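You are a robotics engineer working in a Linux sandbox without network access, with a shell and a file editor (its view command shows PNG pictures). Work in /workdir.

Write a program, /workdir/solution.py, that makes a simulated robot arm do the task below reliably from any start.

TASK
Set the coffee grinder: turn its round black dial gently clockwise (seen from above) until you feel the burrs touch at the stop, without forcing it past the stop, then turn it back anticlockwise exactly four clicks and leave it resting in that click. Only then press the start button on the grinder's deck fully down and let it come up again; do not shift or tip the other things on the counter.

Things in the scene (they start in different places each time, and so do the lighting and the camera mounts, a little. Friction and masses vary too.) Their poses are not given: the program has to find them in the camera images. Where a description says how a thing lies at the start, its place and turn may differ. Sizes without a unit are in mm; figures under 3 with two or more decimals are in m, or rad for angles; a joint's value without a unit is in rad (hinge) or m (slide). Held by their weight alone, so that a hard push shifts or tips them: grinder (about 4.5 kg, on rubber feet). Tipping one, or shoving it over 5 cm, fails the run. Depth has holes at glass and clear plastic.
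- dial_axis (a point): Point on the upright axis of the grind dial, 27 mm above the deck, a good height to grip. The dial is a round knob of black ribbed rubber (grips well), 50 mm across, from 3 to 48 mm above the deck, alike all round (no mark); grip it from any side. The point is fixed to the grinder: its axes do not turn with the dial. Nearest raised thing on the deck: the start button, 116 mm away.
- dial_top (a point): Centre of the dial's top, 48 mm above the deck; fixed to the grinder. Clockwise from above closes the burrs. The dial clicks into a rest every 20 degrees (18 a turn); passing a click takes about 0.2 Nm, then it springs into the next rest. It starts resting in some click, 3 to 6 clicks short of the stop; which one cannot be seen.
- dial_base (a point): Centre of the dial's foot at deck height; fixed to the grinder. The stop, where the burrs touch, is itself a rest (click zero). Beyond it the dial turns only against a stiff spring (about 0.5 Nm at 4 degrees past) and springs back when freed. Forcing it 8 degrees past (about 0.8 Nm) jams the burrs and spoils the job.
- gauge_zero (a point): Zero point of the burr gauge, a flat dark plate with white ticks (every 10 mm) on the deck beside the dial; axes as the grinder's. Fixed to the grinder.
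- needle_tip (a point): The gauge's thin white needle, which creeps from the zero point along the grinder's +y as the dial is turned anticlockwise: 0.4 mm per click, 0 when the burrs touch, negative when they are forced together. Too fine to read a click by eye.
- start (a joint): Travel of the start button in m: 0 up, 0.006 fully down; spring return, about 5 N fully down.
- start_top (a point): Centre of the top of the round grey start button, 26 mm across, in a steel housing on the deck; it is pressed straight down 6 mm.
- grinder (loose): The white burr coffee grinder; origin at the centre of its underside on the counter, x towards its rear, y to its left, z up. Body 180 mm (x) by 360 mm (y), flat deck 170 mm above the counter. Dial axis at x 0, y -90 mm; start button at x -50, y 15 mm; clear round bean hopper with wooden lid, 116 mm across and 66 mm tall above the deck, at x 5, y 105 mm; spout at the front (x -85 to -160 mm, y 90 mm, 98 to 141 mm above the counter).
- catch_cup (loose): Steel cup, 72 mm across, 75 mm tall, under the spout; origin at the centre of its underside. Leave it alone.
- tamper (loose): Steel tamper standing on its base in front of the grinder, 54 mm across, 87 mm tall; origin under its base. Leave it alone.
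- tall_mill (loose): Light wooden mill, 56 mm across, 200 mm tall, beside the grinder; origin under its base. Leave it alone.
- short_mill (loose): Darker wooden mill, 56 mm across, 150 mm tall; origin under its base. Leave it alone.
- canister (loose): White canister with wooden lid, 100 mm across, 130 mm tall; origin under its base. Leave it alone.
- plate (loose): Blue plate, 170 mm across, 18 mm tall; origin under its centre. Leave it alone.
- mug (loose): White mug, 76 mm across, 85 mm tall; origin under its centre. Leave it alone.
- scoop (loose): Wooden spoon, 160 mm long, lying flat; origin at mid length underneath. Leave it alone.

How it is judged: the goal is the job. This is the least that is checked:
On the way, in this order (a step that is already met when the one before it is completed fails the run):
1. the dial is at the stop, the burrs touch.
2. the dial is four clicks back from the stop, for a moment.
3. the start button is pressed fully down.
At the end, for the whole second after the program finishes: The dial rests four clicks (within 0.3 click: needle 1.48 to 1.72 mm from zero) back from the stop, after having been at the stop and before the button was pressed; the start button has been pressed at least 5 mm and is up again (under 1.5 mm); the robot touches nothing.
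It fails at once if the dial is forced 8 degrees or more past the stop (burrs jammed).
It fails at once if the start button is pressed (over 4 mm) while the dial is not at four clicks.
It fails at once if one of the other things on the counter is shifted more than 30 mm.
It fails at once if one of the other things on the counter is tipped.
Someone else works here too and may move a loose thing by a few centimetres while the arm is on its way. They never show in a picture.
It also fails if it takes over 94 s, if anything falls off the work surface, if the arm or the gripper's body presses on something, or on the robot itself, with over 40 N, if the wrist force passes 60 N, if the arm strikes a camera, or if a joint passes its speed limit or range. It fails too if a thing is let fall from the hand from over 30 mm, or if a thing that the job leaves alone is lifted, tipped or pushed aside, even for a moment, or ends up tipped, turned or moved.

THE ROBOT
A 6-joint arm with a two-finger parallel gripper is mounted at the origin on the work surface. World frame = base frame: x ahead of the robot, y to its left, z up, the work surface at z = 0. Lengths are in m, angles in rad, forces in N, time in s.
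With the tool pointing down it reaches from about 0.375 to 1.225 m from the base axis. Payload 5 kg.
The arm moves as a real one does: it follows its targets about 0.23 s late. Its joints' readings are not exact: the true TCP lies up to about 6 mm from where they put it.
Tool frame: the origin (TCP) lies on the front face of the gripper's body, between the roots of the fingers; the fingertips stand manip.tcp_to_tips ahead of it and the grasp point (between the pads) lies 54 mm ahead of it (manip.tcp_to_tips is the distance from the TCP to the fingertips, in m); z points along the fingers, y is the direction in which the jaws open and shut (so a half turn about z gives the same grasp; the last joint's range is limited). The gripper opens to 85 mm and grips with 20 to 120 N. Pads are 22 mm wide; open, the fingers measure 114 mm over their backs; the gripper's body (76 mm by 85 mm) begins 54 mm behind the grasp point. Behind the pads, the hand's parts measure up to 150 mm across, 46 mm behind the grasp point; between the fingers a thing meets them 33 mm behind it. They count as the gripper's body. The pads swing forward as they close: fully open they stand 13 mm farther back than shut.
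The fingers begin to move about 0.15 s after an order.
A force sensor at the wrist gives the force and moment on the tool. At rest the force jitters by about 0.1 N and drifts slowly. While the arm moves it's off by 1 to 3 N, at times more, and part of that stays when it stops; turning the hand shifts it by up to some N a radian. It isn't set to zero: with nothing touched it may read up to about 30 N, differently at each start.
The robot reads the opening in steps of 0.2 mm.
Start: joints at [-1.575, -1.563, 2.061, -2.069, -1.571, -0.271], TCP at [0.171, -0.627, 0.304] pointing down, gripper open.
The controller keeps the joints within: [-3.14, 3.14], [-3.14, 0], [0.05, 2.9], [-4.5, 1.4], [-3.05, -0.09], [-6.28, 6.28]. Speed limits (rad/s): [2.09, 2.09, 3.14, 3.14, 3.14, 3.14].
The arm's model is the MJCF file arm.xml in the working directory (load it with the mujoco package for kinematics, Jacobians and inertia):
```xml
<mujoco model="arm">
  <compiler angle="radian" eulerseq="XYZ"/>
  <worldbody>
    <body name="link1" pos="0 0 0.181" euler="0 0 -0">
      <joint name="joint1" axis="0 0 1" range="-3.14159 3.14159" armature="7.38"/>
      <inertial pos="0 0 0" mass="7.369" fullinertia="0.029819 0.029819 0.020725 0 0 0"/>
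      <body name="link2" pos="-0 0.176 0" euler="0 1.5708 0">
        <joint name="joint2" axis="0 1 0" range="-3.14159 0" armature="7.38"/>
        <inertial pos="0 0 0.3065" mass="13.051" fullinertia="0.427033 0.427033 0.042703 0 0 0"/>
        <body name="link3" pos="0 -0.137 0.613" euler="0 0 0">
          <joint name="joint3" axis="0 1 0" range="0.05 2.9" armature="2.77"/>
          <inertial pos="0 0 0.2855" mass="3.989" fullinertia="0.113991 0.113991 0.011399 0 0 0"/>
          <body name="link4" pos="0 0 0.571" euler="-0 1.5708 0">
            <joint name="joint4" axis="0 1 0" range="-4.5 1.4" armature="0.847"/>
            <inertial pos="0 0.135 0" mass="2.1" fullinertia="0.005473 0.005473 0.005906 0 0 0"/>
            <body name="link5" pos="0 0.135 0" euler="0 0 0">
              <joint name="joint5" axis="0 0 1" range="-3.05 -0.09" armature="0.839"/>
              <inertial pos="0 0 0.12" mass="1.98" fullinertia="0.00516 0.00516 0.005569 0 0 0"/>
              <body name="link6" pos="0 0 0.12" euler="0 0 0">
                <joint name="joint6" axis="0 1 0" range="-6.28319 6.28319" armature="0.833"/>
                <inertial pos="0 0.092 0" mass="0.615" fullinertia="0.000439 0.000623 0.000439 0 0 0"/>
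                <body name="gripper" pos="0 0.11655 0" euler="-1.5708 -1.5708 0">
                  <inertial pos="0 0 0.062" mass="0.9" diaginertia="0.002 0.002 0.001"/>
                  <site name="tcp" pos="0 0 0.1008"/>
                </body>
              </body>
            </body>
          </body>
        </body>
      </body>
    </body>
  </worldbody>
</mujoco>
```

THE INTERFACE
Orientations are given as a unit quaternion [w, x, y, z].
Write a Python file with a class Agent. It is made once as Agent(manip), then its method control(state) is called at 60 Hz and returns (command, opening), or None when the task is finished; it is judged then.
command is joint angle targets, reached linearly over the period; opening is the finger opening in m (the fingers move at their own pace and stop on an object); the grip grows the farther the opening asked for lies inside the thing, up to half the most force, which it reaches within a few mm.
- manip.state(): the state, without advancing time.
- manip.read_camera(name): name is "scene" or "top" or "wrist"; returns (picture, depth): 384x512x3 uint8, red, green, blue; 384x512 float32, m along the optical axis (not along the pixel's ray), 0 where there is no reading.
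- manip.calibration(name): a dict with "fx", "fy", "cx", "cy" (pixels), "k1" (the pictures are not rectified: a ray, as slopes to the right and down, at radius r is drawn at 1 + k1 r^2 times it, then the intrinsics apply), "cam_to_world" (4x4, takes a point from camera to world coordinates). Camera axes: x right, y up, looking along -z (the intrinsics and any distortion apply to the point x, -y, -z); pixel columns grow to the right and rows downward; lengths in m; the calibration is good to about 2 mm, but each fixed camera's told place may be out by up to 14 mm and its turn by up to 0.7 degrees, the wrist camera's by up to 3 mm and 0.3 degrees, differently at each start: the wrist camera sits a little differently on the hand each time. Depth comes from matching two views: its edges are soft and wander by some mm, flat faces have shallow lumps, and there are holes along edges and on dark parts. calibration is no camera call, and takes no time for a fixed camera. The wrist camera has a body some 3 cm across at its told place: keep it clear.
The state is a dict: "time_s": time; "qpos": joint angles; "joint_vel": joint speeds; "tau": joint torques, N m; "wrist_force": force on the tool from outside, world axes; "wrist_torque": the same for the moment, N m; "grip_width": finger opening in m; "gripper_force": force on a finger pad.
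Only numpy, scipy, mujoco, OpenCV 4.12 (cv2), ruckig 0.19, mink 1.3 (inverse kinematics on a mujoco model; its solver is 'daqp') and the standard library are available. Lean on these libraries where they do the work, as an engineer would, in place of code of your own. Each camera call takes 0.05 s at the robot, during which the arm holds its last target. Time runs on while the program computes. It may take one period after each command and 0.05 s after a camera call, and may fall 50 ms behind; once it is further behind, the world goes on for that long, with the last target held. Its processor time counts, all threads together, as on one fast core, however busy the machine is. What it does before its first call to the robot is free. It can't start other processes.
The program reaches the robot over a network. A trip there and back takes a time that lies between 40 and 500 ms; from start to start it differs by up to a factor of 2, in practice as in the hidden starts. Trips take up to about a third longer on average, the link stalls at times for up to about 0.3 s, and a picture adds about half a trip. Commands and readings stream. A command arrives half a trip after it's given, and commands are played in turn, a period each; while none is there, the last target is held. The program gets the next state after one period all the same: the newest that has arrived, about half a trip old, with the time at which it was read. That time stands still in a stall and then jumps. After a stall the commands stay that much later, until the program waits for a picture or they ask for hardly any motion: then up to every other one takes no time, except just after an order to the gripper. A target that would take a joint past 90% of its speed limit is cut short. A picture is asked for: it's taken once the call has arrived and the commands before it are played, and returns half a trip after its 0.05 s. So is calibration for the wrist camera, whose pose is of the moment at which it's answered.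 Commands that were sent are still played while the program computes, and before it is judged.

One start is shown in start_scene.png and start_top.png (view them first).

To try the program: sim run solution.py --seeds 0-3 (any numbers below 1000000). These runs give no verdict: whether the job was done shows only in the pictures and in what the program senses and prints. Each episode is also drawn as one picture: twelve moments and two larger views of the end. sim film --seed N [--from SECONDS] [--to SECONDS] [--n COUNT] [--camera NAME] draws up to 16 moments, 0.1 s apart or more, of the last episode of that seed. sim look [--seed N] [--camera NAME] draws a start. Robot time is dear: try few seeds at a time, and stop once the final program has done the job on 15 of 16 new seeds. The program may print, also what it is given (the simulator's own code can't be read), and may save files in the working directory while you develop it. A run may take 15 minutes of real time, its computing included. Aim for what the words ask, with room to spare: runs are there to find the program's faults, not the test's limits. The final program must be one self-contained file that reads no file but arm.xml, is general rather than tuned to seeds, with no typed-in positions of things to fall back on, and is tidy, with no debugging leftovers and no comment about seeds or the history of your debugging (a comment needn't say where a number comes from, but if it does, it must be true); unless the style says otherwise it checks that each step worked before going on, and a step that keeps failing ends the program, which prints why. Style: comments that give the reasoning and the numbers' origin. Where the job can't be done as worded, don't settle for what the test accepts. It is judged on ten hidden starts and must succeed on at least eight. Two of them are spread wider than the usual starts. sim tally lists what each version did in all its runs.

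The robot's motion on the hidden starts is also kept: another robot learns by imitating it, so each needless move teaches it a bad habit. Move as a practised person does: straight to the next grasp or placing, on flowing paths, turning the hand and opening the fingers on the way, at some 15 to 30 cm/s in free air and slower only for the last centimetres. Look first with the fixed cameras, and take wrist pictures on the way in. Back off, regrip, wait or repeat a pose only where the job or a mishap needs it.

View /workdir/start_scene.png

View /workdir/start_top.png

```bash
cd /workdir; ls -la; sim --help; sim run --help; sim film --help; sim look --help; nproc
```

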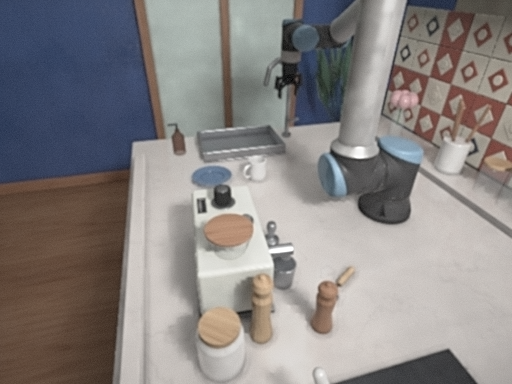

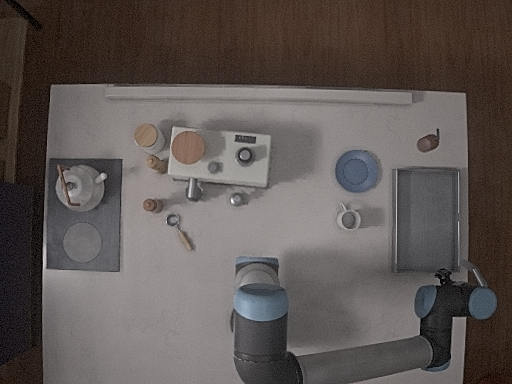

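```text
total 584
drwxr-xr-x  3 agent agent   4096 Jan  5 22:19 .
drwxr-xr-x 23 root  root    4096 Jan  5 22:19 ..
-rw-r--r--  1 agent agent   1916 Jan  1  1970 arm.xml
drwxr-xr-x  2 agent agent   4096 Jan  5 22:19 pics
-rw-r--r--  1 agent agent 275316 Jan  1  1970 start_scene.png
-rw-r--r--  1 agent agent 302666 Jan  1  1970 start_top.png
usage: sim [-h] {run,look,film,tally} ...

positional arguments:
  {run,look,film,tally}

options:
  -h, --help            show this help message and exit
usage: sim run [-h] [--seeds SEEDS] [--film] program

positional arguments:
  program

options:
  -h, --help     show this help message and exit
  --seeds SEEDS
  --film
usage: sim film [-h] [--seed SEED] [--from START] [--to STOP] [--n N]
                [--camera CAMERA]

options:
  -h, --help       show this help message and exit
  --seed SEED
  --from START
  --to STOP
  --n N
  --camera CAMERA
usage: sim look [-h] [--seed SEED] [--camera CAMERA]

options:
  -h, --help       show this help message and exit
  --seed SEED
  --camera CAMERA
4
```

```bash
cd /workdir; mkdir -p dev data; cat > dev/grab.py <<'E'
import numpy as np, pickle, time, os
class Agent:
    def __init__(s, m):
        s.m=m
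    def control(s, st):
        d={'st':st,'tips':s.m.tcp_to_tips}
        print(st, s.m.tcp_to_tips, [a for a in dir(s.m) if not a.startswith('_')])
        for n in ('top','scene','wrist'):
            d[n]=s.m.read_camera(n)+(s.m.calibration(n),)
            print(n,s.m.state()['time_s'],d[n][2])
        pickle.dump(d,open('data/g_%d.pkl'%(time.time_ns()),'wb'))
        return None
E
time sim run dev/grab.py --seeds 0-7 | head -120; ls data pics
```

```text
seed 0: ran (1.85 s)
  peaks (forces smoothed over 0.04 s; joint_speed as a share of its limit): {'wrist_N': 0.04, 'joint_speed': 0.0}
  printed:
    {'time_s': 0.0, 'qpos': array([-1.57500882, -1.5633047 ,  2.0612166 , -2.06879653, -1.57080042,
           -0.27102286]), 'joint_vel': array([ 0.00100405, -0.00045655, -0.00282849, -0.00143195, -0.00209993,
           -0.00010434]), 'tau': array([ 2.12348740e-03, -4.20098041e+01, -4.15354946e+01, -4.13413409e+00,
           -6.34259502e-03,  1.74120806e-03]), 'wrist_force': array([  8.65301787,  16.87935404, -28.28875338]), 'wrist_torque': array([ 0.58625307, -0.02600897,  0.16489101]), 'gripper_force': 0.0, 'grip_width': 0.085352} 0.0726 ['MotionError', 'calibration', 'read_camera', 'state', 'tcp_to_tips']
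    top 0.1167 {'fx': 470.19998764170276, 'fy': 470.19998764170276, 'cx': 252.82938769284254, 'cy': 195.0526250745024, 'k1': -0.1643942464735134, 'cam_to_world': array([[-1.30427730e-02,  9.97381083e-01, -7.11397365e-02,
             3.82148336e-01],
           [-9.99914890e-01, -1.29874159e-02,  1.24065718e-03,
             1.36365889e-02],
           [ 3.13486653e-04,  7.11498635e-02,  9.97465588e-01,
             1.78927132e+00],
           [ 0.00000000e+00,  0.00000000e+00,  0.00000000e+00,
             1.00000000e+00]])}
    scene 0.2667 {'fx': 324.84452122470344, 'fy': 324.84452122470344, 'cx': 259.14961361203353, 'cy': 194.19986548919067, 'k1': 0.009151910141589526, 'cam_to_world': array([[-0.95080772, -0.17840286,  0.25325305,  0.73701488],
           [ 0.30952058, -0.58066512,  0.75301065,  0.79996829],
           [ 0.01271596,  0.79435536,  0.60732023,  0.7613102 ],
           [ 0.        ,  0.        ,  0.        ,  1.        ]])}
    wrist 0.525 {'fx': 285.11837191692183, 'fy': 285.11837191692183, 'cx': 253.31183729464635, 'cy': 190.21085385545197, 'k1': -0.0364756818279626, 'cam_to_world': array([[-0.96437868,  0.25344515,  0.07575829,  0.17827968],
           [-0.2645236 , -0.92507627, -0.27250901, -0.69848329],
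           [ 0.00101611, -0.28284173,  0.95916606,  0.37379637],
           [ 0.        ,  0.        ,  0.        ,  1.        ]])}
seed 1: ran (1.69 s)
  peaks (forces smoothed over 0.04 s; joint_speed as a share of its limit): {'wrist_N': 0.03, 'joint_speed': 0.0}
  printed:
    {'time_s': 0.0, 'qpos': array([-1.5749982 , -1.56329497,  2.06120179, -2.0688071 , -1.57079742,
           -0.27099477]), 'joint_vel': array([-0.00080602,  0.00081942, -0.00244244, -0.00045151,  0.00293693,
            0.00217955]), 'tau': array([ 3.05831396e-03, -4.20154570e+01, -4.15333610e+01, -4.13349389e+00,
           -1.57892691e-03,  4.03127747e-03]), 'wrist_force': array([  2.5822016 , -15.91457928,  -7.28986194]), 'wrist_torque': array([ 0.05267555, -0.00862441,  0.05269154]), 'gripper_force': 0.0, 'grip_width': 0.085352} 0.0726 ['MotionError', 'calibration', 'read_camera', 'state', 'tcp_to_tips']
    top 0.0917 {'fx': 470.19998764170276, 'fy': 470.19998764170276, 'cx': 252.82938769284254, 'cy': 195.0526250745024, 'k1': -0.1643942464735134, 'cam_to_world': array([[-0.01987035,  0.99672311, -0.07841049,  0.3547481 ],
           [-0.99976269, -0.02050874, -0.00734475,  0.02722901],
           [-0.00892879,  0.07824594,  0.9968941 ,  1.80397877],
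           [ 0.        ,  0.        ,  0.        ,  1.        ]])}
    scene 0.2083 {'fx': 324.84452122470344, 'fy': 324.84452122470344, 'cx': 259.14961361203353, 'cy': 194.19986548919067, 'k1': 0.009151910141589526, 'cam_to_world': array([[-0.94779234, -0.18745928,  0.25797035,  0.74326922],
           [ 0.31884773, -0.5699791 ,  0.75727139,  0.7808913 ],
           [ 0.00508016,  0.79998928,  0.59999279,  0.71527394],
           [ 0.        ,  0.        ,  0.        ,  1.        ]])}
    wrist 0.375 {'fx': 285.11837191692183, 'fy': 285.11837191692183, 'cx': 253.31183729464635, 'cy': 190.21085385545197, 'k1': -0.0364756818279626, 'cam_to_world': array([[-0.96437871,  0.25344505,  0.07575827,  0.17828022],
           [-0.26452349, -0.92507628, -0.27250908, -0.69848312],
           [ 0.0010161 , -0.2828418 ,  0.95916604,  0.37379471],
           [ 0.        ,  0.        ,  0.        ,  1.        ]])}
seed 2: ran (1.82 s)
  peaks (forces smoothed over 0.04 s; joint_speed as a share of its limit): {'wrist_N': 0.04, 'joint_speed': 0.0}
  printed:
    {'time_s': 0.0, 'qpos': array([-1.5749839 , -1.5632946 ,  2.06120862, -2.06879752, -1.57080898,
           -0.27098625]), 'joint_vel': array([-0.00113243, -0.00081482,  0.00145726,  0.00060184,  0.00166862,
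           -0.00202901]), 'tau': array([ 2.13897378e-03, -4.20192569e+01, -4.15356631e+01, -4.13422003e+00,
           -5.95143396e-03, -3.08840268e-03]), 'wrist_force': array([ -0.6447443 ,  -6.20997192, -24.22953871]), 'wrist_torque': array([ 0.11203022, -0.36900572,  0.09310012]), 'gripper_force': 0.0, 'grip_width': 0.085352} 0.0726 ['MotionError', 'calibration', 'read_camera', 'state', 'tcp_to_tips']
    top 0.2167 {'fx': 470.19998764170276, 'fy': 470.19998764170276, 'cx': 252.82938769284254, 'cy': 195.0526250745024, 'k1': -0.1643942464735134, 'cam_to_world': array([[ 0.01332424,  0.9967122 , -0.0799203 ,  0.37319064],
           [-0.99978129,  0.0145684 ,  0.01500461,  0.04035847],
           [ 0.01611959,  0.0797029 ,  0.99668832,  1.81822616],
           [ 0.        ,  0.        ,  0.        ,  1.        ]])}
    scene 0.325 {'fx': 324.84452122470344, 'fy': 324.84452122470344, 'cx': 259.14961361203353, 'cy': 194.19986548919067, 'k1': 0.009151910141589526, 'cam_to_world': array([[-0.94569706, -0.20863115,  0.24925914,  0.75375962],
           [ 0.32439865, -0.55727882,  0.76433359,  0.81257104],
           [-0.02055696,  0.80368735,  0.5946966 ,  0.73914771],
           [ 0.        ,  0.        ,  0.        ,  1.        ]])}
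    wrist 0.5 {'fx': 285.11837191692183, 'fy': 285.11837191692183, 'cx': 253.31183729464635, 'cy': 190.21085385545197, 'k1': -0.0364756818279626, 'cam_to_world': array([[-0.96437869,  0.25344512,  0.07575827,  0.17827703],
           [-0.26452356, -0.92507626, -0.27250907, -0.69848527],
           [ 0.00101608, -0.28284179,  0.95916604,  0.37379488],
           [ 0.        ,  0.        ,  0.        ,  1.        ]])}
seed 3: ran (1.76 s)
  peaks (forces smoothed over 0.04 s; joint_speed as a share of its limit): {'wrist_N': 0.04, 'joint_speed': 0.0}
  printed:
    {'time_s': 0.0, 'qpos': array([-1.5749942 , -1.56329652,  2.06119801, -2.06879872, -1.57078313,
           -0.27100037]), 'joint_vel': array([-1.56349834e-03,  1.66581870e-03,  7.92017664e-05,  1.12287767e-03,
           -4.34493880e-04, -1.41432801e-03]), 'tau': array([-1.46907634e-03, -4.20256412e+01, -4.15366342e+01, -4.12938366e+00,
           -3.91718320e-03, -6.01343526e-04]), 'wrist_force': array([ 7.91333523, -0.13312354,  0.54113478]), 'wrist_torque': array([-0.01430719, -0.09962974,  0.07213559]), 'gripper_force': 0.0, 'grip_width': 0.085352} 0.0726 ['MotionError', 'calibration', 'read_camera', 'state', 'tcp_to_tips']
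    top 0.1083 {'fx': 470.19998764170276, 'fy': 470.19998764170276, 'cx': 252.82938769284254, 'cy': 195.0526250745024, 'k1': -0.1643942464735134, 'cam_to_world': array([[ 2.37129324e-02,  9.98244158e-01, -5.42798159e-02,
             3.85289476e-01],
           [-9.99718762e-01,  2.36614070e-02, -1.59178946e-03,
             2.40582567e-02],
           [-3.04657708e-04,  5.43022963e-02,  9.98524495e-01,
             1.81744883e+00],
           [ 0.00000000e+00,  0.00000000e+00,  0.00000000e+00,
             1.00000000e+00]])}
    scene 0.2417 {'fx': 324.84452122470344, 'fy': 324.84452122470344, 'cx': 259.14961361203353, 'cy': 194.19986548919067, 'k1': 0.009151910141589526, 'cam_to_world': array([[-0.94865308, -0.19497829,  0.24907992,  0.75558653],
           [ 0.3161979 , -0.56279085,  0.7637312 ,  0.79893705],
           [-0.0087311 ,  0.8032745 ,  0.595545  ,  0.74100173],
           [ 0.        ,  0.        ,  0.        ,  1.        ]])}
    wrist 0.425 {'fx': 285.11837191692183, 'fy': 285.11837191692183, 'cx': 253.31183729464635, 'cy': 190.21085385545197, 'k1': -0.0364756818279626, 'cam_to_world': array([[-0.96437871,  0.25344503,  0.0757583 ,  0.17827861],
           [-0.26452348, -0.92507629, -0.27250904, -0.69848416],
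           [ 0.00101615, -0.28284177,  0.95916604,  0.37379508],
           [ 0.        ,  0.        ,  0.        ,  1.        ]])}
seed 4: ran (1.69 s)
  peaks (forces smoothed over 0.04 s; joint_speed as a share of its limit): {'wrist_N': 0.03, 'joint_speed': 0.0}
  printed:
    {'time_s': 0.0, 'qpos': array([-1.57499569, -1.56329452,  2.06120562, -2.06879021, -1.57079521,
           -0.27100109]), 'joint_vel': array([-0.00059093,  0.00097783, -0.00095177, -0.00151094, -0.00112551,
            0.00051829]), 'tau': array([ 1.38717471e-03, -4.20226017e+01, -4.15366535e+01, -4.13251050e+00,
           -9.80669421e-03, -2.34214281e-03]), 'wrist_force': array([-19.57962166,  -1.54544464,  -5.97551322]), 'wrist_torque': array([-0.0874789 ,  0.539367  ,  0.16372816]), 'gripper_force': 0.0, 'grip_width': 0.085352} 0.0726 ['MotionError', 'calibration', 'read_camera', 'state', 'tcp_to_tips']
    top 0.1083 {'fx': 470.19998764170276, 'fy': 470.19998764170276, 'cx': 252.82938769284254, 'cy': 195.0526250745024, 'k1': -0.1643942464735134, 'cam_to_world': array([[ 0.00677514,  0.99674514, -0.08033202,  0.35744474],
           [-0.99991304,  0.00584386, -0.01182231,  0.01296461],
           [-0.01131439,  0.08040513,  0.99669805,  1.80387111],
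           [ 0.        ,  0.        ,  0.        ,  1.        ]])}
    scene 0.2083 {'fx': 324.84452122470344, 'fy': 324.84452122470344, 'cx': 259.14961361203353, 'cy': 194.19986548919067, 'k1': 0.009151910141589526, 'cam_to_world': array([[-0.9406456 , -0.20079318,  0.27362009,  0.75230303],
           [ 0.33937827, -0.54967297,  0.76333611,  0.82159511],
           [-0.00287112,  0.81088947,  0.5851923 ,  0.74749089],
           [ 0.        ,  0.        ,  0.        ,  1.        ]])}
    wrist 0.375 {'fx': 285.11837191692183, 'fy': 285.11837191692183, 'cx': 253.31183729464635, 'cy': 190.21085385545197, 'k1': -0.0364756818279626, 'cam_to_world': array([[-0.96437871,  0.25344505,  0.07575827,  0.17828166],
           [-0.26452349, -0.92507628, -0.27250908, -0.69848218],
           [ 0.0010161 , -0.2828418 ,  0.95916604,  0.37379441],
           [ 0.        ,  0.        ,  0.        ,  1.        ]])}
seed 5: ran (1.97 s)
  peaks (forces smoothed over 0.04 s; joint_speed as a share of its limit): {'wrist_N': 0.04, 'joint_speed': 0.0}
  printed:
    {'time_s': 0.0, 'qpos': array([-1.5749934 , -1.56330578,  2.06120286, -2.06881492, -1.57079319,
           -0.27101444]), 'joint_vel': array([ 0.00040639,  0.00312046, -0.00148336, -0.00267878,  0.00088931,
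           -0.0001455 ]), 'tau': array([ 1.81358133e-03, -4.20305026e+01, -4.15409714e+01, -4.13052359e+00,
           -1.09637081e-02,  2.02383538e-03]), 'wrist_force': array([  3.96581792, -19.89107011,  -3.85197251]), 'wrist_torque': array([-1.35881362, -0.15005943, -0.63463878]), 'gripper_force': 0.0, 'grip_width': 0.085352} 0.0726 ['MotionError', 'calibration', 'read_camera', 'state', 'tcp_to_tips']
    top 0.1083 {'fx': 470.19998764170276, 'fy': 470.19998764170276, 'cx': 252.82938769284254, 'cy': 195.0526250745024, 'k1': -0.1643942464735134, 'cam_to_world': array([[-0.02158103,  0.99734151, -0.06960007,  0.36885527],
           [-0.99969826, -0.02071025,  0.01320867,  0.03646113],
           [ 0.01173212,  0.06986412,  0.99748752,  1.79389449],
           [ 0.        ,  0.        ,  0.        ,  1.        ]])}
    scene 0.4667 {'fx': 324.84452122470344, 'fy': 324.84452122470344, 'cx': 259.14961361203353, 'cy': 194.19986548919067, 'k1': 0.009151910141589526, 'cam_to_world': array([[-0.96160899, -0.14306163,  0.23418268,  0.74716412],
           [ 0.27350858, -0.5692506 ,  0.77533658,  0.79282049],
           [ 0.02238772,  0.80962159,  0.58652508,  0.74385557],
           [ 0.        ,  0.        ,  0.        ,  1.        ]])}
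    wrist 0.65 {'fx': 285.11837191692183, 'fy': 285.11837191692183, 'cx': 253.31183729464635, 'cy': 190.21085385545197, 'k1': -0.0364756818279626, 'cam_to_world': array([[-0.96437871,  0.25344506,  0.07575823,  0.17827643],
           [-0.26452349, -0.92507633, -0.27250893, -0.69848552],
data:
g_1799187695825483528.pkl
g_1799187695869648100.pkl
g_1799187695937936536.pkl
g_1799187696361518506.pkl
g_1799187703708235700.pkl
g_1799187704147981069.pkl
g_1799187704250936251.pkl
g_1799187705101350265.pkl

pics:

real	0m17.104s
user	0m0.052s
sys	0m0.005s
```

```bash
cd /workdir; cat > dev/view.py <<'E'
import numpy as np, pickle, glob, cv2, mujoco
def cloud(dep,c):
    v,u=np.mgrid[:384,:512]
    xd=(u-c['cx'])/c['fx'];yd=(v-c['cy'])/c['fy']
    x,y=xd.copy(),yd.copy()
    for i in range(10):
        s=1+c['k1']*(x*x+y*y);x=xd/s;y=yd/s
    P=np.stack([x*dep,-y*dep,-dep],-1);T=c['cam_to_world']
    return P@T[:3,:3].T+T[:3,3]
if __name__=='__main__':
  rows=[]
  for f in sorted(glob.glob('data/g_*')):
    d=pickle.load(open(f,'rb'))
    im,dep,c=d['top'];P=cloud(dep,c)
    h=cv2.applyColorMap(np.clip((P[...,2]+.02)/.28*255,0,255).astype('u1'),cv2.COLORMAP_TURBO);h[dep==0]=0
    rows.append(cv2.resize(np.vstack([im[70:260,110:360,::-1],h[70:260,110:360]]),None,fx=1.8,fy=1.8))
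  cv2.imwrite('pics/a.png',np.vstack([np.hstack(rows[:4]),np.hstack(rows[4:8])]))
  m=mujoco.MjModel.from_xml_path('arm.xml');D=mujoco.MjData(m);D.qpos[:]=d['st']['qpos'];mujoco.mj_forward(m,D)
  T=np.eye(4);T[:3,:3]=D.site_xmat[0].reshape(3,3);T[:3,3]=D.site_xpos[0]
  print(T.round(3));print((np.linalg.inv(T)@d['wrist'][2]['cam_to_world']).round(4))
  im,dep,c=d['scene'];P=cloud(dep,c)
  h=cv2.applyColorMap(np.clip((P[...,2]+.02)/.28*255,0,255).astype('u1'),cv2.COLORMAP_TURBO);h[dep==0]=0
  cv2.imwrite('pics/b.png',np.hstack([d['wrist'][0][...,::-1],im[...,::-1],h]))
E
python dev/view.py
```

View /workdir/pics/a.png

View /workdir/pics/b.png

```text
[[ 0.264 -0.965 -0.     0.171]
 [-0.965 -0.264 -0.    -0.627]
 [ 0.     0.    -1.     0.304]
 [ 0.     0.     0.     1.   ]]
[[ 9.000e-04  9.591e-01  2.829e-01  7.080e-02]
 [ 1.000e+00 -6.000e-04 -1.200e-03  1.220e-02]
 [-1.000e-03  2.829e-01 -9.591e-01 -6.980e-02]
 [ 0.000e+00  0.000e+00  0.000e+00  1.000e+00]]
```

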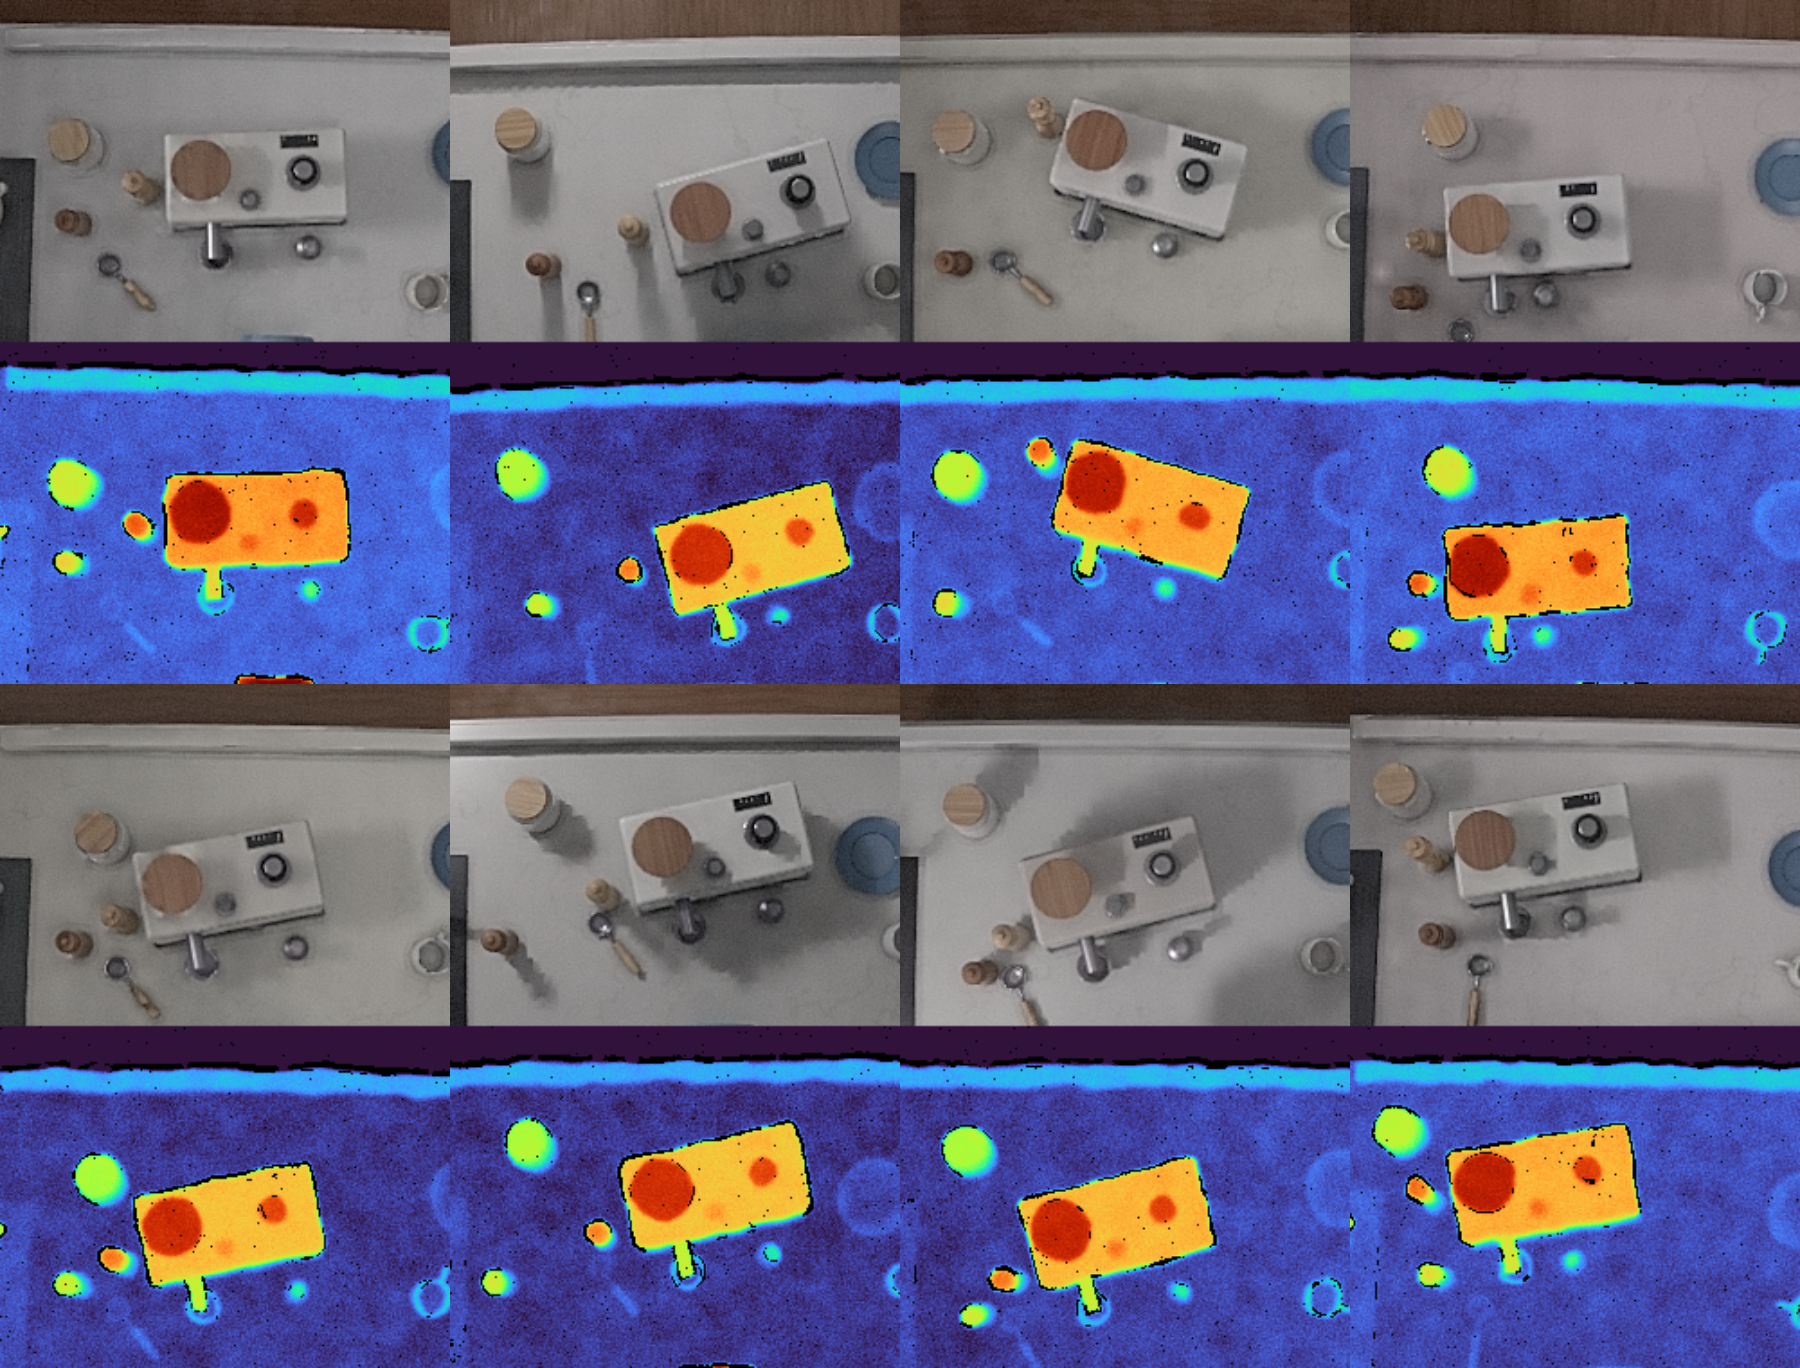

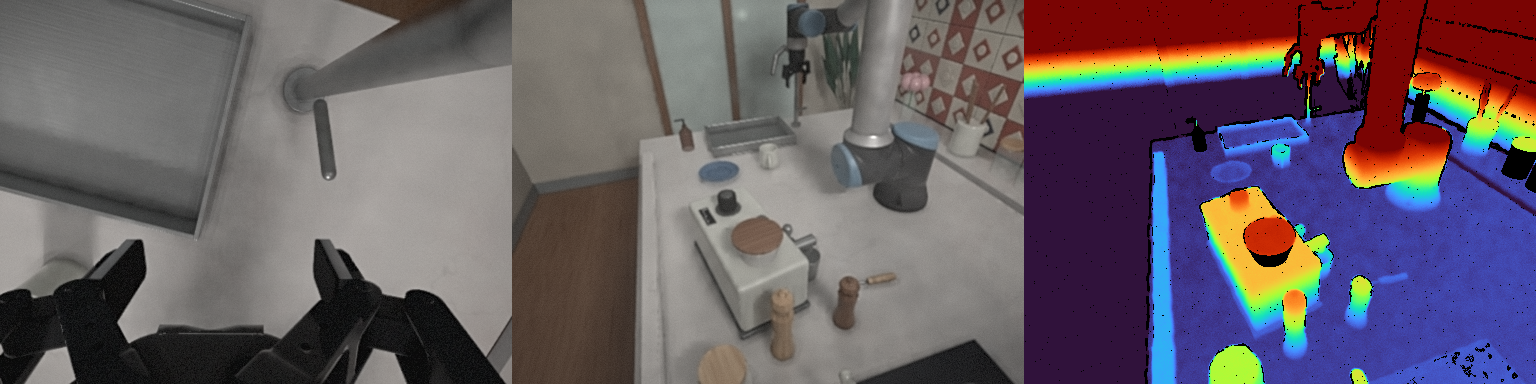

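```bash
cd /workdir; cat > dev/v2.py <<'E'
from view import *
fs=sorted(glob.glob('data/g_*'))
out=[]
for f in fs[:4]:
    d=pickle.load(open(f,'rb'))
    im,dep,c=d['top'];P=cloud(dep,c)
    img=np.zeros((700,900,3),'u1')
    p=P[(dep>0)&(P[...,2]>.04)];p=p[np.argsort(p[:,2])]
    col=cv2.applyColorMap(np.clip(p[:,2]/.6*255,0,255).astype('u1'),cv2.COLORMAP_TURBO)[:,0]
    for q,k in zip(p,col): cv2.circle(img,(int(450-q[1]*500),int(550-q[0]*500)),1,k.tolist(),-1)
    for g in np.arange(-.8,1.1,.2):
        cv2.line(img,(int(450-g*500),0),(int(450-g*500),700),(90,90,90));cv2.line(img,(0,int(550-g*500)),(900,int(550-g*500)),(90,90,90))
    out.append(img)
    s=p[(p[:,0]>.235)&(p[:,1]<-.55)&(p[:,2]>.2)]
    print(s.min(0),s.max(0))
a=cv2.resize(d['scene'][0][0:140,210:390,::-1],(900,700),interpolation=cv2.INTER_CUBIC)
b=cv2.resize(d['top'][0][200:340,332:512,::-1],(900,700),interpolation=cv2.INTER_CUBIC)
cv2.imwrite('pics/a.png',np.vstack([np.hstack(out[:2]),np.hstack([a,b])]))
E
PYTHONPATH=dev python dev/v2.py; python -c "import matplotlib"
```

View /workdir/pics/a.png

```text
Traceback (most recent call last):
  File "/workdir/dev/v2.py", line 1, in <module>
    from view import *
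  File "/workdir/dev/view.py", line 1, in <module>
    import numpy as np, pickle, glob, cv2, mujoco
ModuleNotFoundError: No module named 'cv2'
Traceback (most recent call last):
  File "<string>", line 1, in <module>
    import matplotlib
ModuleNotFoundError: No module named 'matplotlib'
```

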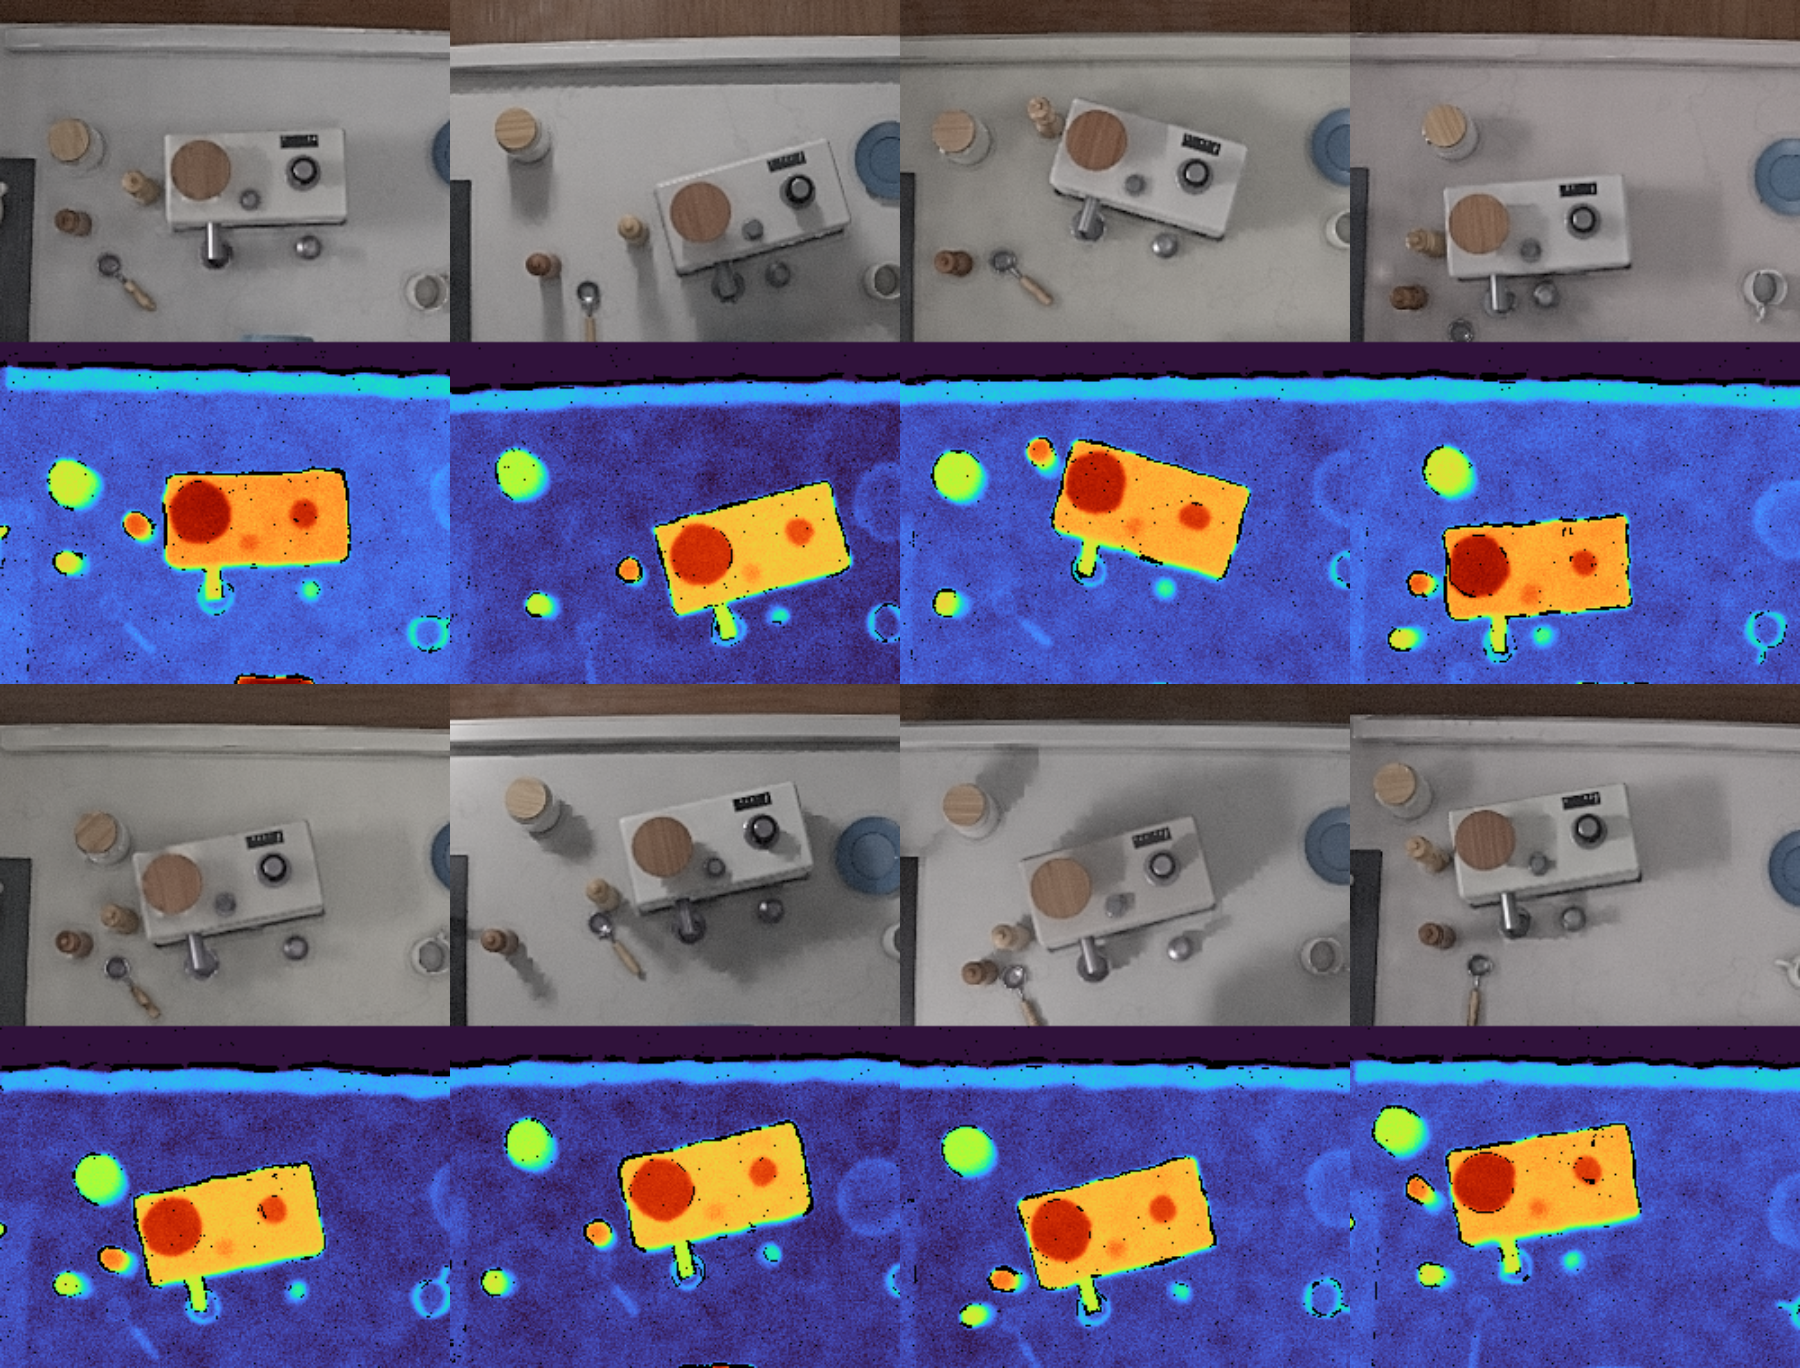

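```bash
cd /workdir; python dev/v2.py
```

View /workdir/pics/a.png

```text
[ 0.2350867  -0.72037591  0.28181904] [ 0.268031   -0.62623769  0.40209477]
[ 0.23512374 -0.70158906  0.21895956] [ 0.25658712 -0.65464699  0.37007264]
[ 0.23537288 -0.72617684  0.21690981] [ 0.26631518 -0.60057779  0.39238079]
[ 0.23503884 -0.71990401  0.20072311] [ 0.27685614 -0.59215801  0.39973124]
```

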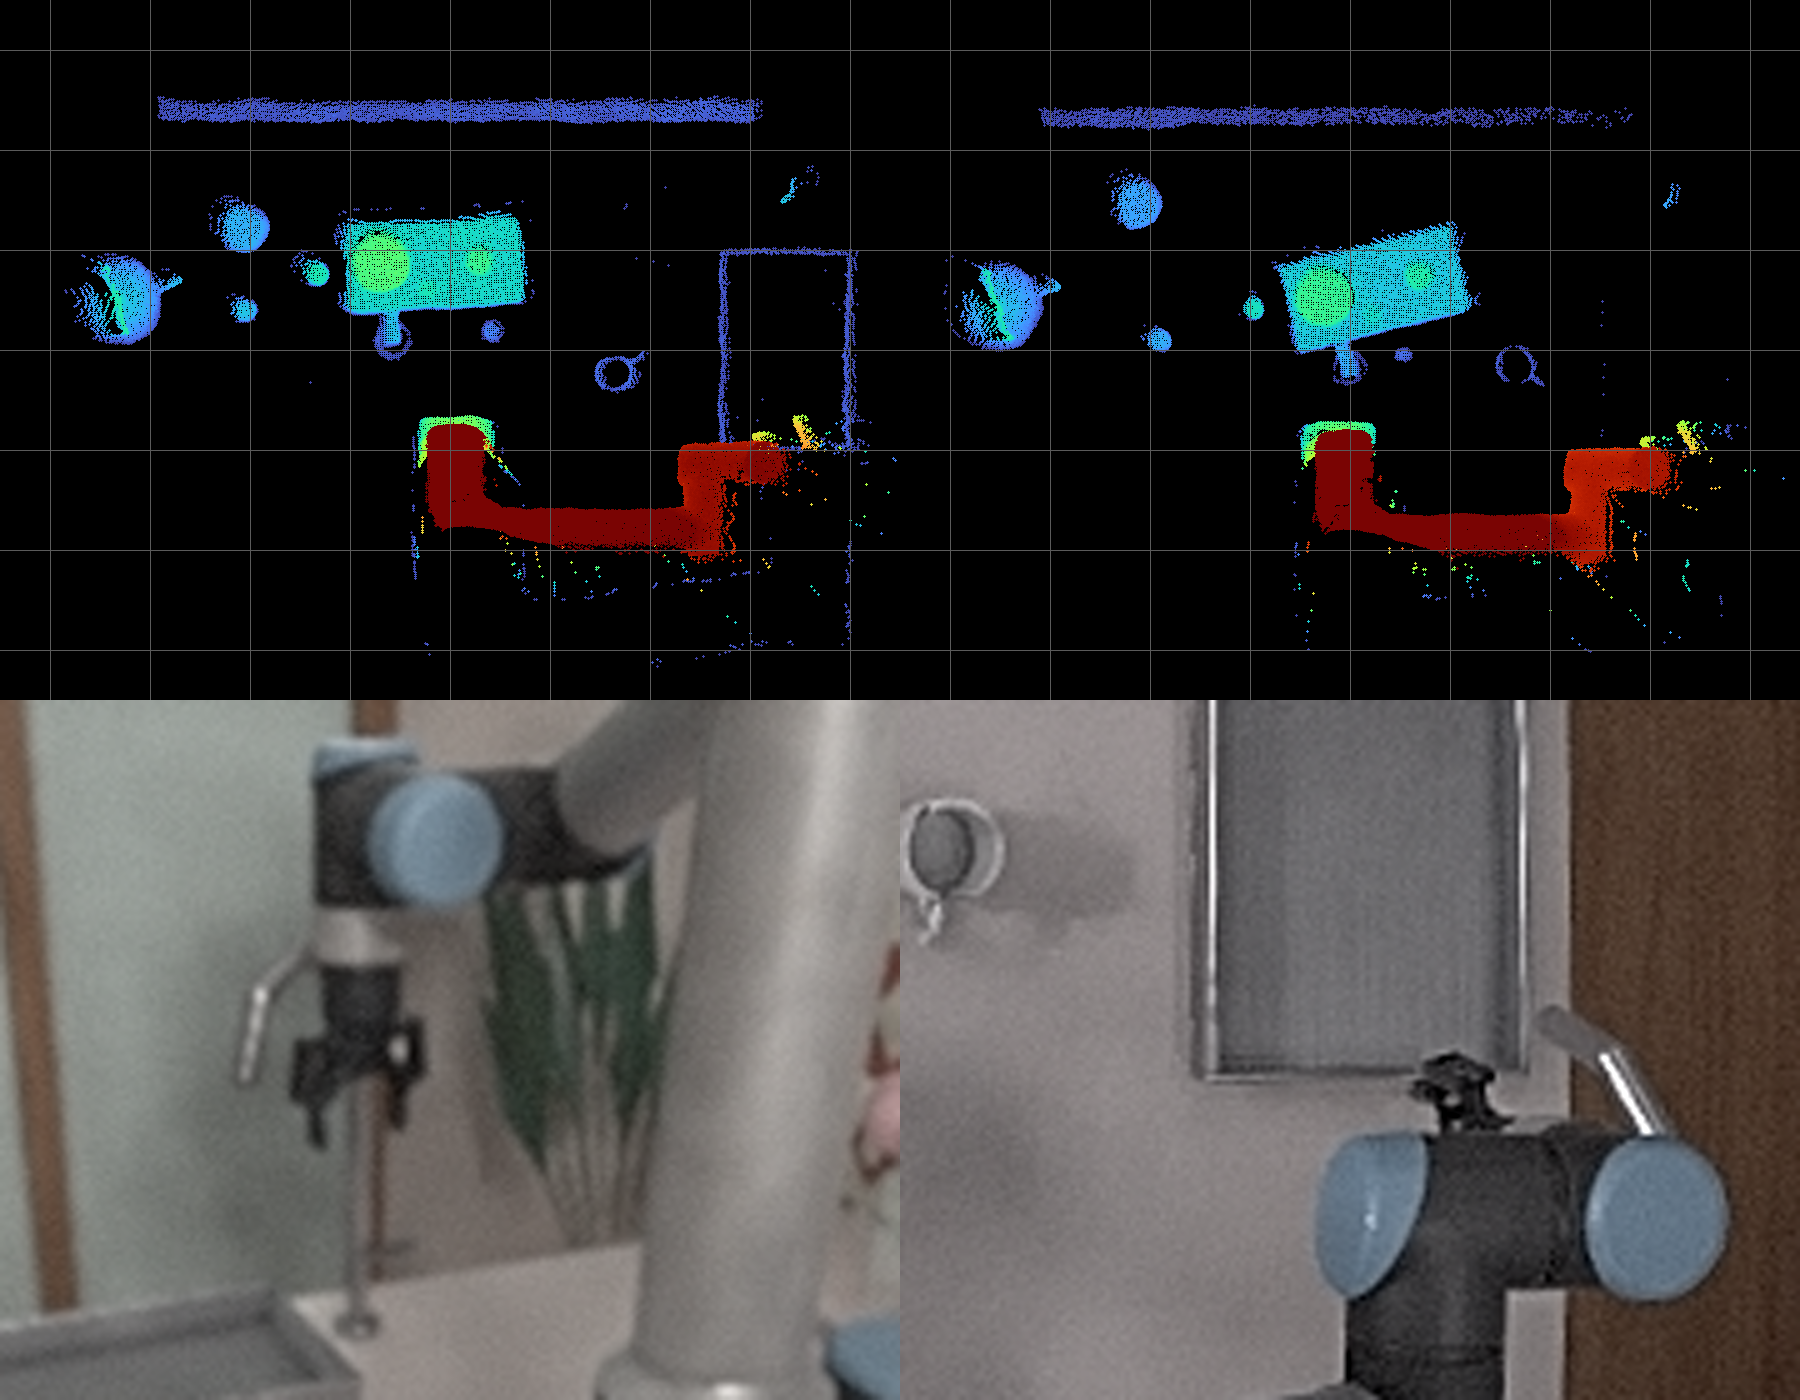

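```bash
cd /workdir; cat > dev/base.py <<'E'
import os, time, pickle
import cv2, mink, mujoco, numpy as np
from ruckig import InputParameter, Ruckig, Trajectory
DT=1/60
DECK_Z=.17; DIAL_H=.048; LID_H=.066
DIAL_XY=np.array([0,-.09]);LID_XY=np.array([.005,.105]);BUTTON_XY=np.array([-.05,.015])
def heading(v): return np.arctan2(v[1],v[0])
def wrap(a): return (a+np.pi)%(2*np.pi)-np.pi
def rays(c):
    v,u=np.mgrid[:384,:512].astype('f4')
    xd=(u-c['cx'])/c['fx'];yd=(v-c['cy'])/c['fy']
    x,y=xd,yd
    for i in range(6):
        s=1+c['k1']*(x*x+y*y);x=xd/s;y=yd/s
    return np.stack([x,-y,-np.ones_like(x)],-1)
def cloud(dep,c):
    T=c['cam_to_world']
    return (rays(c)*dep[...,None])[dep>0]@T[:3,:3].T+T[:3,3]
def ring(r0,r1,cell):
    n=int(r1/cell)+1
    r=np.hypot(*np.mgrid[-n:n+1,-n:n+1])*cell
    return ((r>=r0)&(r<=r1)).astype('f4')
def find_grinder(dep,c):
    p=cloud(dep,c)
    p=p[(np.abs(p[:,:2])<1.2).all(1)&(p[:,2]>-.06)&(p[:,2]<.32)]
    t=p[np.abs(p[:,2])<.05][::10]
    for tol in (.02,.01,.006):
        A=np.c_[t[:,:2],np.ones(len(t))];k=np.linalg.lstsq(A,t[:,2],rcond=None)[0];t=t[np.abs(A@k-t[:,2])<tol]
    h=p[:,2]-p[:,:2]@k[:2]-k[2]-DECK_Z
    cell=.005;lo=p[:,:2].min(0);ij=np.rint((p[:,:2]-lo)/cell).astype(int);sh=ij.max(0)+1
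    flat=ij[:,0]*sh[1]+ij[:,1]
    cnt=lambda w:np.bincount(flat,w,sh.prod()).reshape(sh).astype('f4')
    al=cnt(None)
    def share(level,r0,r1):
        K=ring(r0,r1,cell)
        return cv2.filter2D(cnt(np.abs(h-level)<.015),-1,K)/np.maximum(cv2.filter2D(al,-1,K),K.sum())
    ds=share(DIAL_H,0,.02)*share(0,.04,.075)
    xy=lo+np.moveaxis(np.indices(sh),0,-1)*cell
    i=np.unravel_index(ds.argmax(),sh);dist=np.linalg.norm(xy-xy[i],axis=-1)
    ls=share(LID_H,0,.058)*(np.abs(dist-np.linalg.norm(LID_XY-DIAL_XY))<.025)
    j=np.unravel_index(ls.argmax(),sh)
    cen=lambda c,r,l:p[(np.linalg.norm(p[:,:2]-c,axis=1)<r)&(np.abs(h-l)<.015),:2].mean(0)
    dial,lid=cen(xy[i],.04,DIAL_H),cen(xy[j],.07,LID_H)
    print('top',ds.max(),ls.max(),dial,np.linalg.norm(lid-dial),np.degrees(heading(lid-dial)-heading(LID_XY-DIAL_XY)))
    return dial,wrap(heading(lid-dial)-heading(LID_XY-DIAL_XY))
class Arm:
    def __init__(s):
        s.model=mujoco.MjModel.from_xml_path('arm.xml');s.cfg=mink.Configuration(s.model);s.probe=mink.Configuration(s.model)
        s.task=mink.FrameTask('tcp','site',1.,1.)
    def fk(s,q):
        s.probe.update(q);return s.probe.get_transform_frame_to_world('tcp','site').as_matrix()
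    def pose(s,q):
        T=s.fk(q);return np.r_[T[:3,3],heading(T[:2,0])]
    def ik(s,p):
        c,n=np.cos(p[3]),np.sin(p[3])
        s.task.set_target(mink.SE3.from_rotation_and_translation(mink.SO3.from_matrix(np.array([[c,n,0],[n,-c,0],[0,0,-1.]])),p[:3]))
        for _ in range(3): s.cfg.integrate_inplace(mink.solve_ik(s.cfg,[s.task],DT,'daqp',damping=1e-9),DT)
        return s.cfg.q
class Base:
    def __init__(s,m):
        s.m=m;s.arm=Arm();s.g=s.run();s.open=.085;s.log=[];s.pics=[];s.p=None;s.tag=''
    def control(s,st):
        s.st=st
        if s.p is None: s.arm.cfg.update(st['qpos']);s.p=s.arm.pose(st['qpos'])
        try: next(s.g)
        except StopIteration:
            f='data/r_%d.pkl'%time.time_ns();print(f);pickle.dump((s.log,s.pics),open(f,'wb'));return None
        s.log.append(dict(st,cmd=s.p.copy(),pose=s.arm.pose(st['qpos']),open=s.open,tag=s.tag))
        return s.arm.ik(s.p),s.open
    def move(s,g,v=.28,a=.6):
        i=InputParameter(1);p0=s.p.copy();d=np.array(g)-p0;L=max(np.linalg.norm(d[:3]),abs(d[3])*.2)
        i.target_position=[L];i.current_position=[0];i.max_velocity=[v];i.max_acceleration=[a];i.max_jerk=[4]
        t=Trajectory(1);Ruckig(1).calculate(i,t)
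        for x in np.arange(DT,t.duration+DT,DT):
            s.p=p0+d*t.at_time(x)[0][0]/L;yield
    def wait(s,t):
        for _ in range(int(t*60)): yield
    def pic(s):
        s.pics.append(s.m.read_camera('wrist')+(s.m.calibration('wrist'),s.m.state()))
E
cat dev/base.py - > dev/t1.py <<'E'
class Agent(Base):
    def run(s):
        dial,yaw=find_grinder(s.m.read_camera('top')[1],s.m.calibration('top'))
        yield from s.move([*dial,.218+.06+.06,yaw-np.radians(75)])
        yield from s.wait(.8);s.pic()
        yield from s.move([*dial,.218+.06+.03,yaw-np.radians(100)])
        yield from s.wait(.8);s.pic()
        s.tag='spin'
        yield from s.move(s.p-[0,0,0,2],v=.08)
        yield from s.wait(.8);s.pic()
E
cat > dev/chk.py <<'E'
from base import *
import glob
for f in sorted(glob.glob('data/g_*')):
    d=pickle.load(open(f,'rb'));t=time.process_time();find_grinder(*d['top'][1:]);print(time.process_time()-t);find_grinder(*d['scene'][1:])
E
python dev/chk.py; sim run dev/t1.py --seeds 0-2
```

```text
top 0.98925304 0.9136364 [ 0.57624906 -0.05900924] 0.19583267989817024 2.696137314775301
0.41937579299999994
top 0.98563737 0.8801262 [ 0.58355841 -0.03030084] 0.18175329932845316 4.263349187612639
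top 0.997107 0.91843975 [ 0.54560661 -0.13622488] 0.19192223386374943 13.983997500418969
0.385819457
top 0.7276968 0.85146445 [ 0.5666681  -0.15108012] 0.1852635438605475 16.13598777302627
top 0.99905837 0.91875744 [ 0.5887921  -0.05858226] 0.19390853974348093 -17.740642477935143
0.45610886100000014
top 0.9378263 0.8716418 [ 0.57605178 -0.05530922] 0.18383499952648105 -17.148006710776816
top 0.9594761 0.9407314 [0.50980544 0.06161084] 0.1977568923650107 4.704071289829473
0.34560141700000013
top 0.9785194 0.89973956 [0.49615313 0.08043415] 0.1839899631998665 6.372976465470396
top 1.0 0.87259614 [0.56664027 0.00251877] 0.19374589765497466 12.215103874897839
0.3518535370000002
top 0.9748641 0.8651852 [0.57669267 0.01512916] 0.18329055264324978 13.181091679279518
top 1.0 0.9346558 [ 0.62838501 -0.09171313] 0.19385747783278676 11.02813493603914
0.33367440199999976
top 0.9694527 0.8555377 [ 0.64402118 -0.08227585] 0.18569967162378284 12.856062300836253
top 0.9908257 0.91071427 [ 0.57482913 -0.00547435] 0.19490968133129735 14.68104991439983
0.36627165599999945
top 0.99418604 0.91590494 [0.59468292 0.0159932 ] 0.18118764578376653 18.377709395856634
top 1.0 0.9174079 [0.6440362  0.07559799] 0.19273550974607742 11.497926905711394
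0.3658075690000002
top 0.99655175 0.9471947 [0.63182661 0.08908627] 0.1816065002521042 11.861363303160989
seed 0: ran (13.94 s, 0.07 s of it while the program computed)
  peaks (forces smoothed over 0.04 s; joint_speed as a share of its limit): {'wrist_N': 0.83, 'joint_speed': 0.27}
  printed:
    top 0.99905837 0.91875744 [ 0.5887921  -0.05858226] 0.19390853974348093 -17.740642477935143
    data/r_1799188113171042925.pkl
seed 1: ran (13.44 s, 0.06 s of it while the program computed)
  peaks (forces smoothed over 0.04 s; joint_speed as a share of its limit): {'wrist_N': 0.83, 'joint_speed': 0.26}
  printed:
    top 0.997107 0.91843975 [ 0.54560661 -0.13622488] 0.19192223386374943 13.983997500418969
    data/r_1799188112591003925.pkl
seed 2: ran (14.11 s, 0.06 s of it while the program computed)
  peaks (forces smoothed over 0.04 s; joint_speed as a share of its limit): {'wrist_N': 0.83, 'joint_speed': 0.32}
  printed:
    top 0.9594761 0.9407314 [0.50980544 0.06161084] 0.1977568923650107 4.704071289829473
    data/r_1799188114017623757.pkl
seed 0 drawn, picture: /workdir/pics/film_11_0.png
seed 1 drawn, picture: /workdir/pics/film_11_1.png
seed 2 drawn, picture: /workdir/pics/film_11_2.png
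3 run
```

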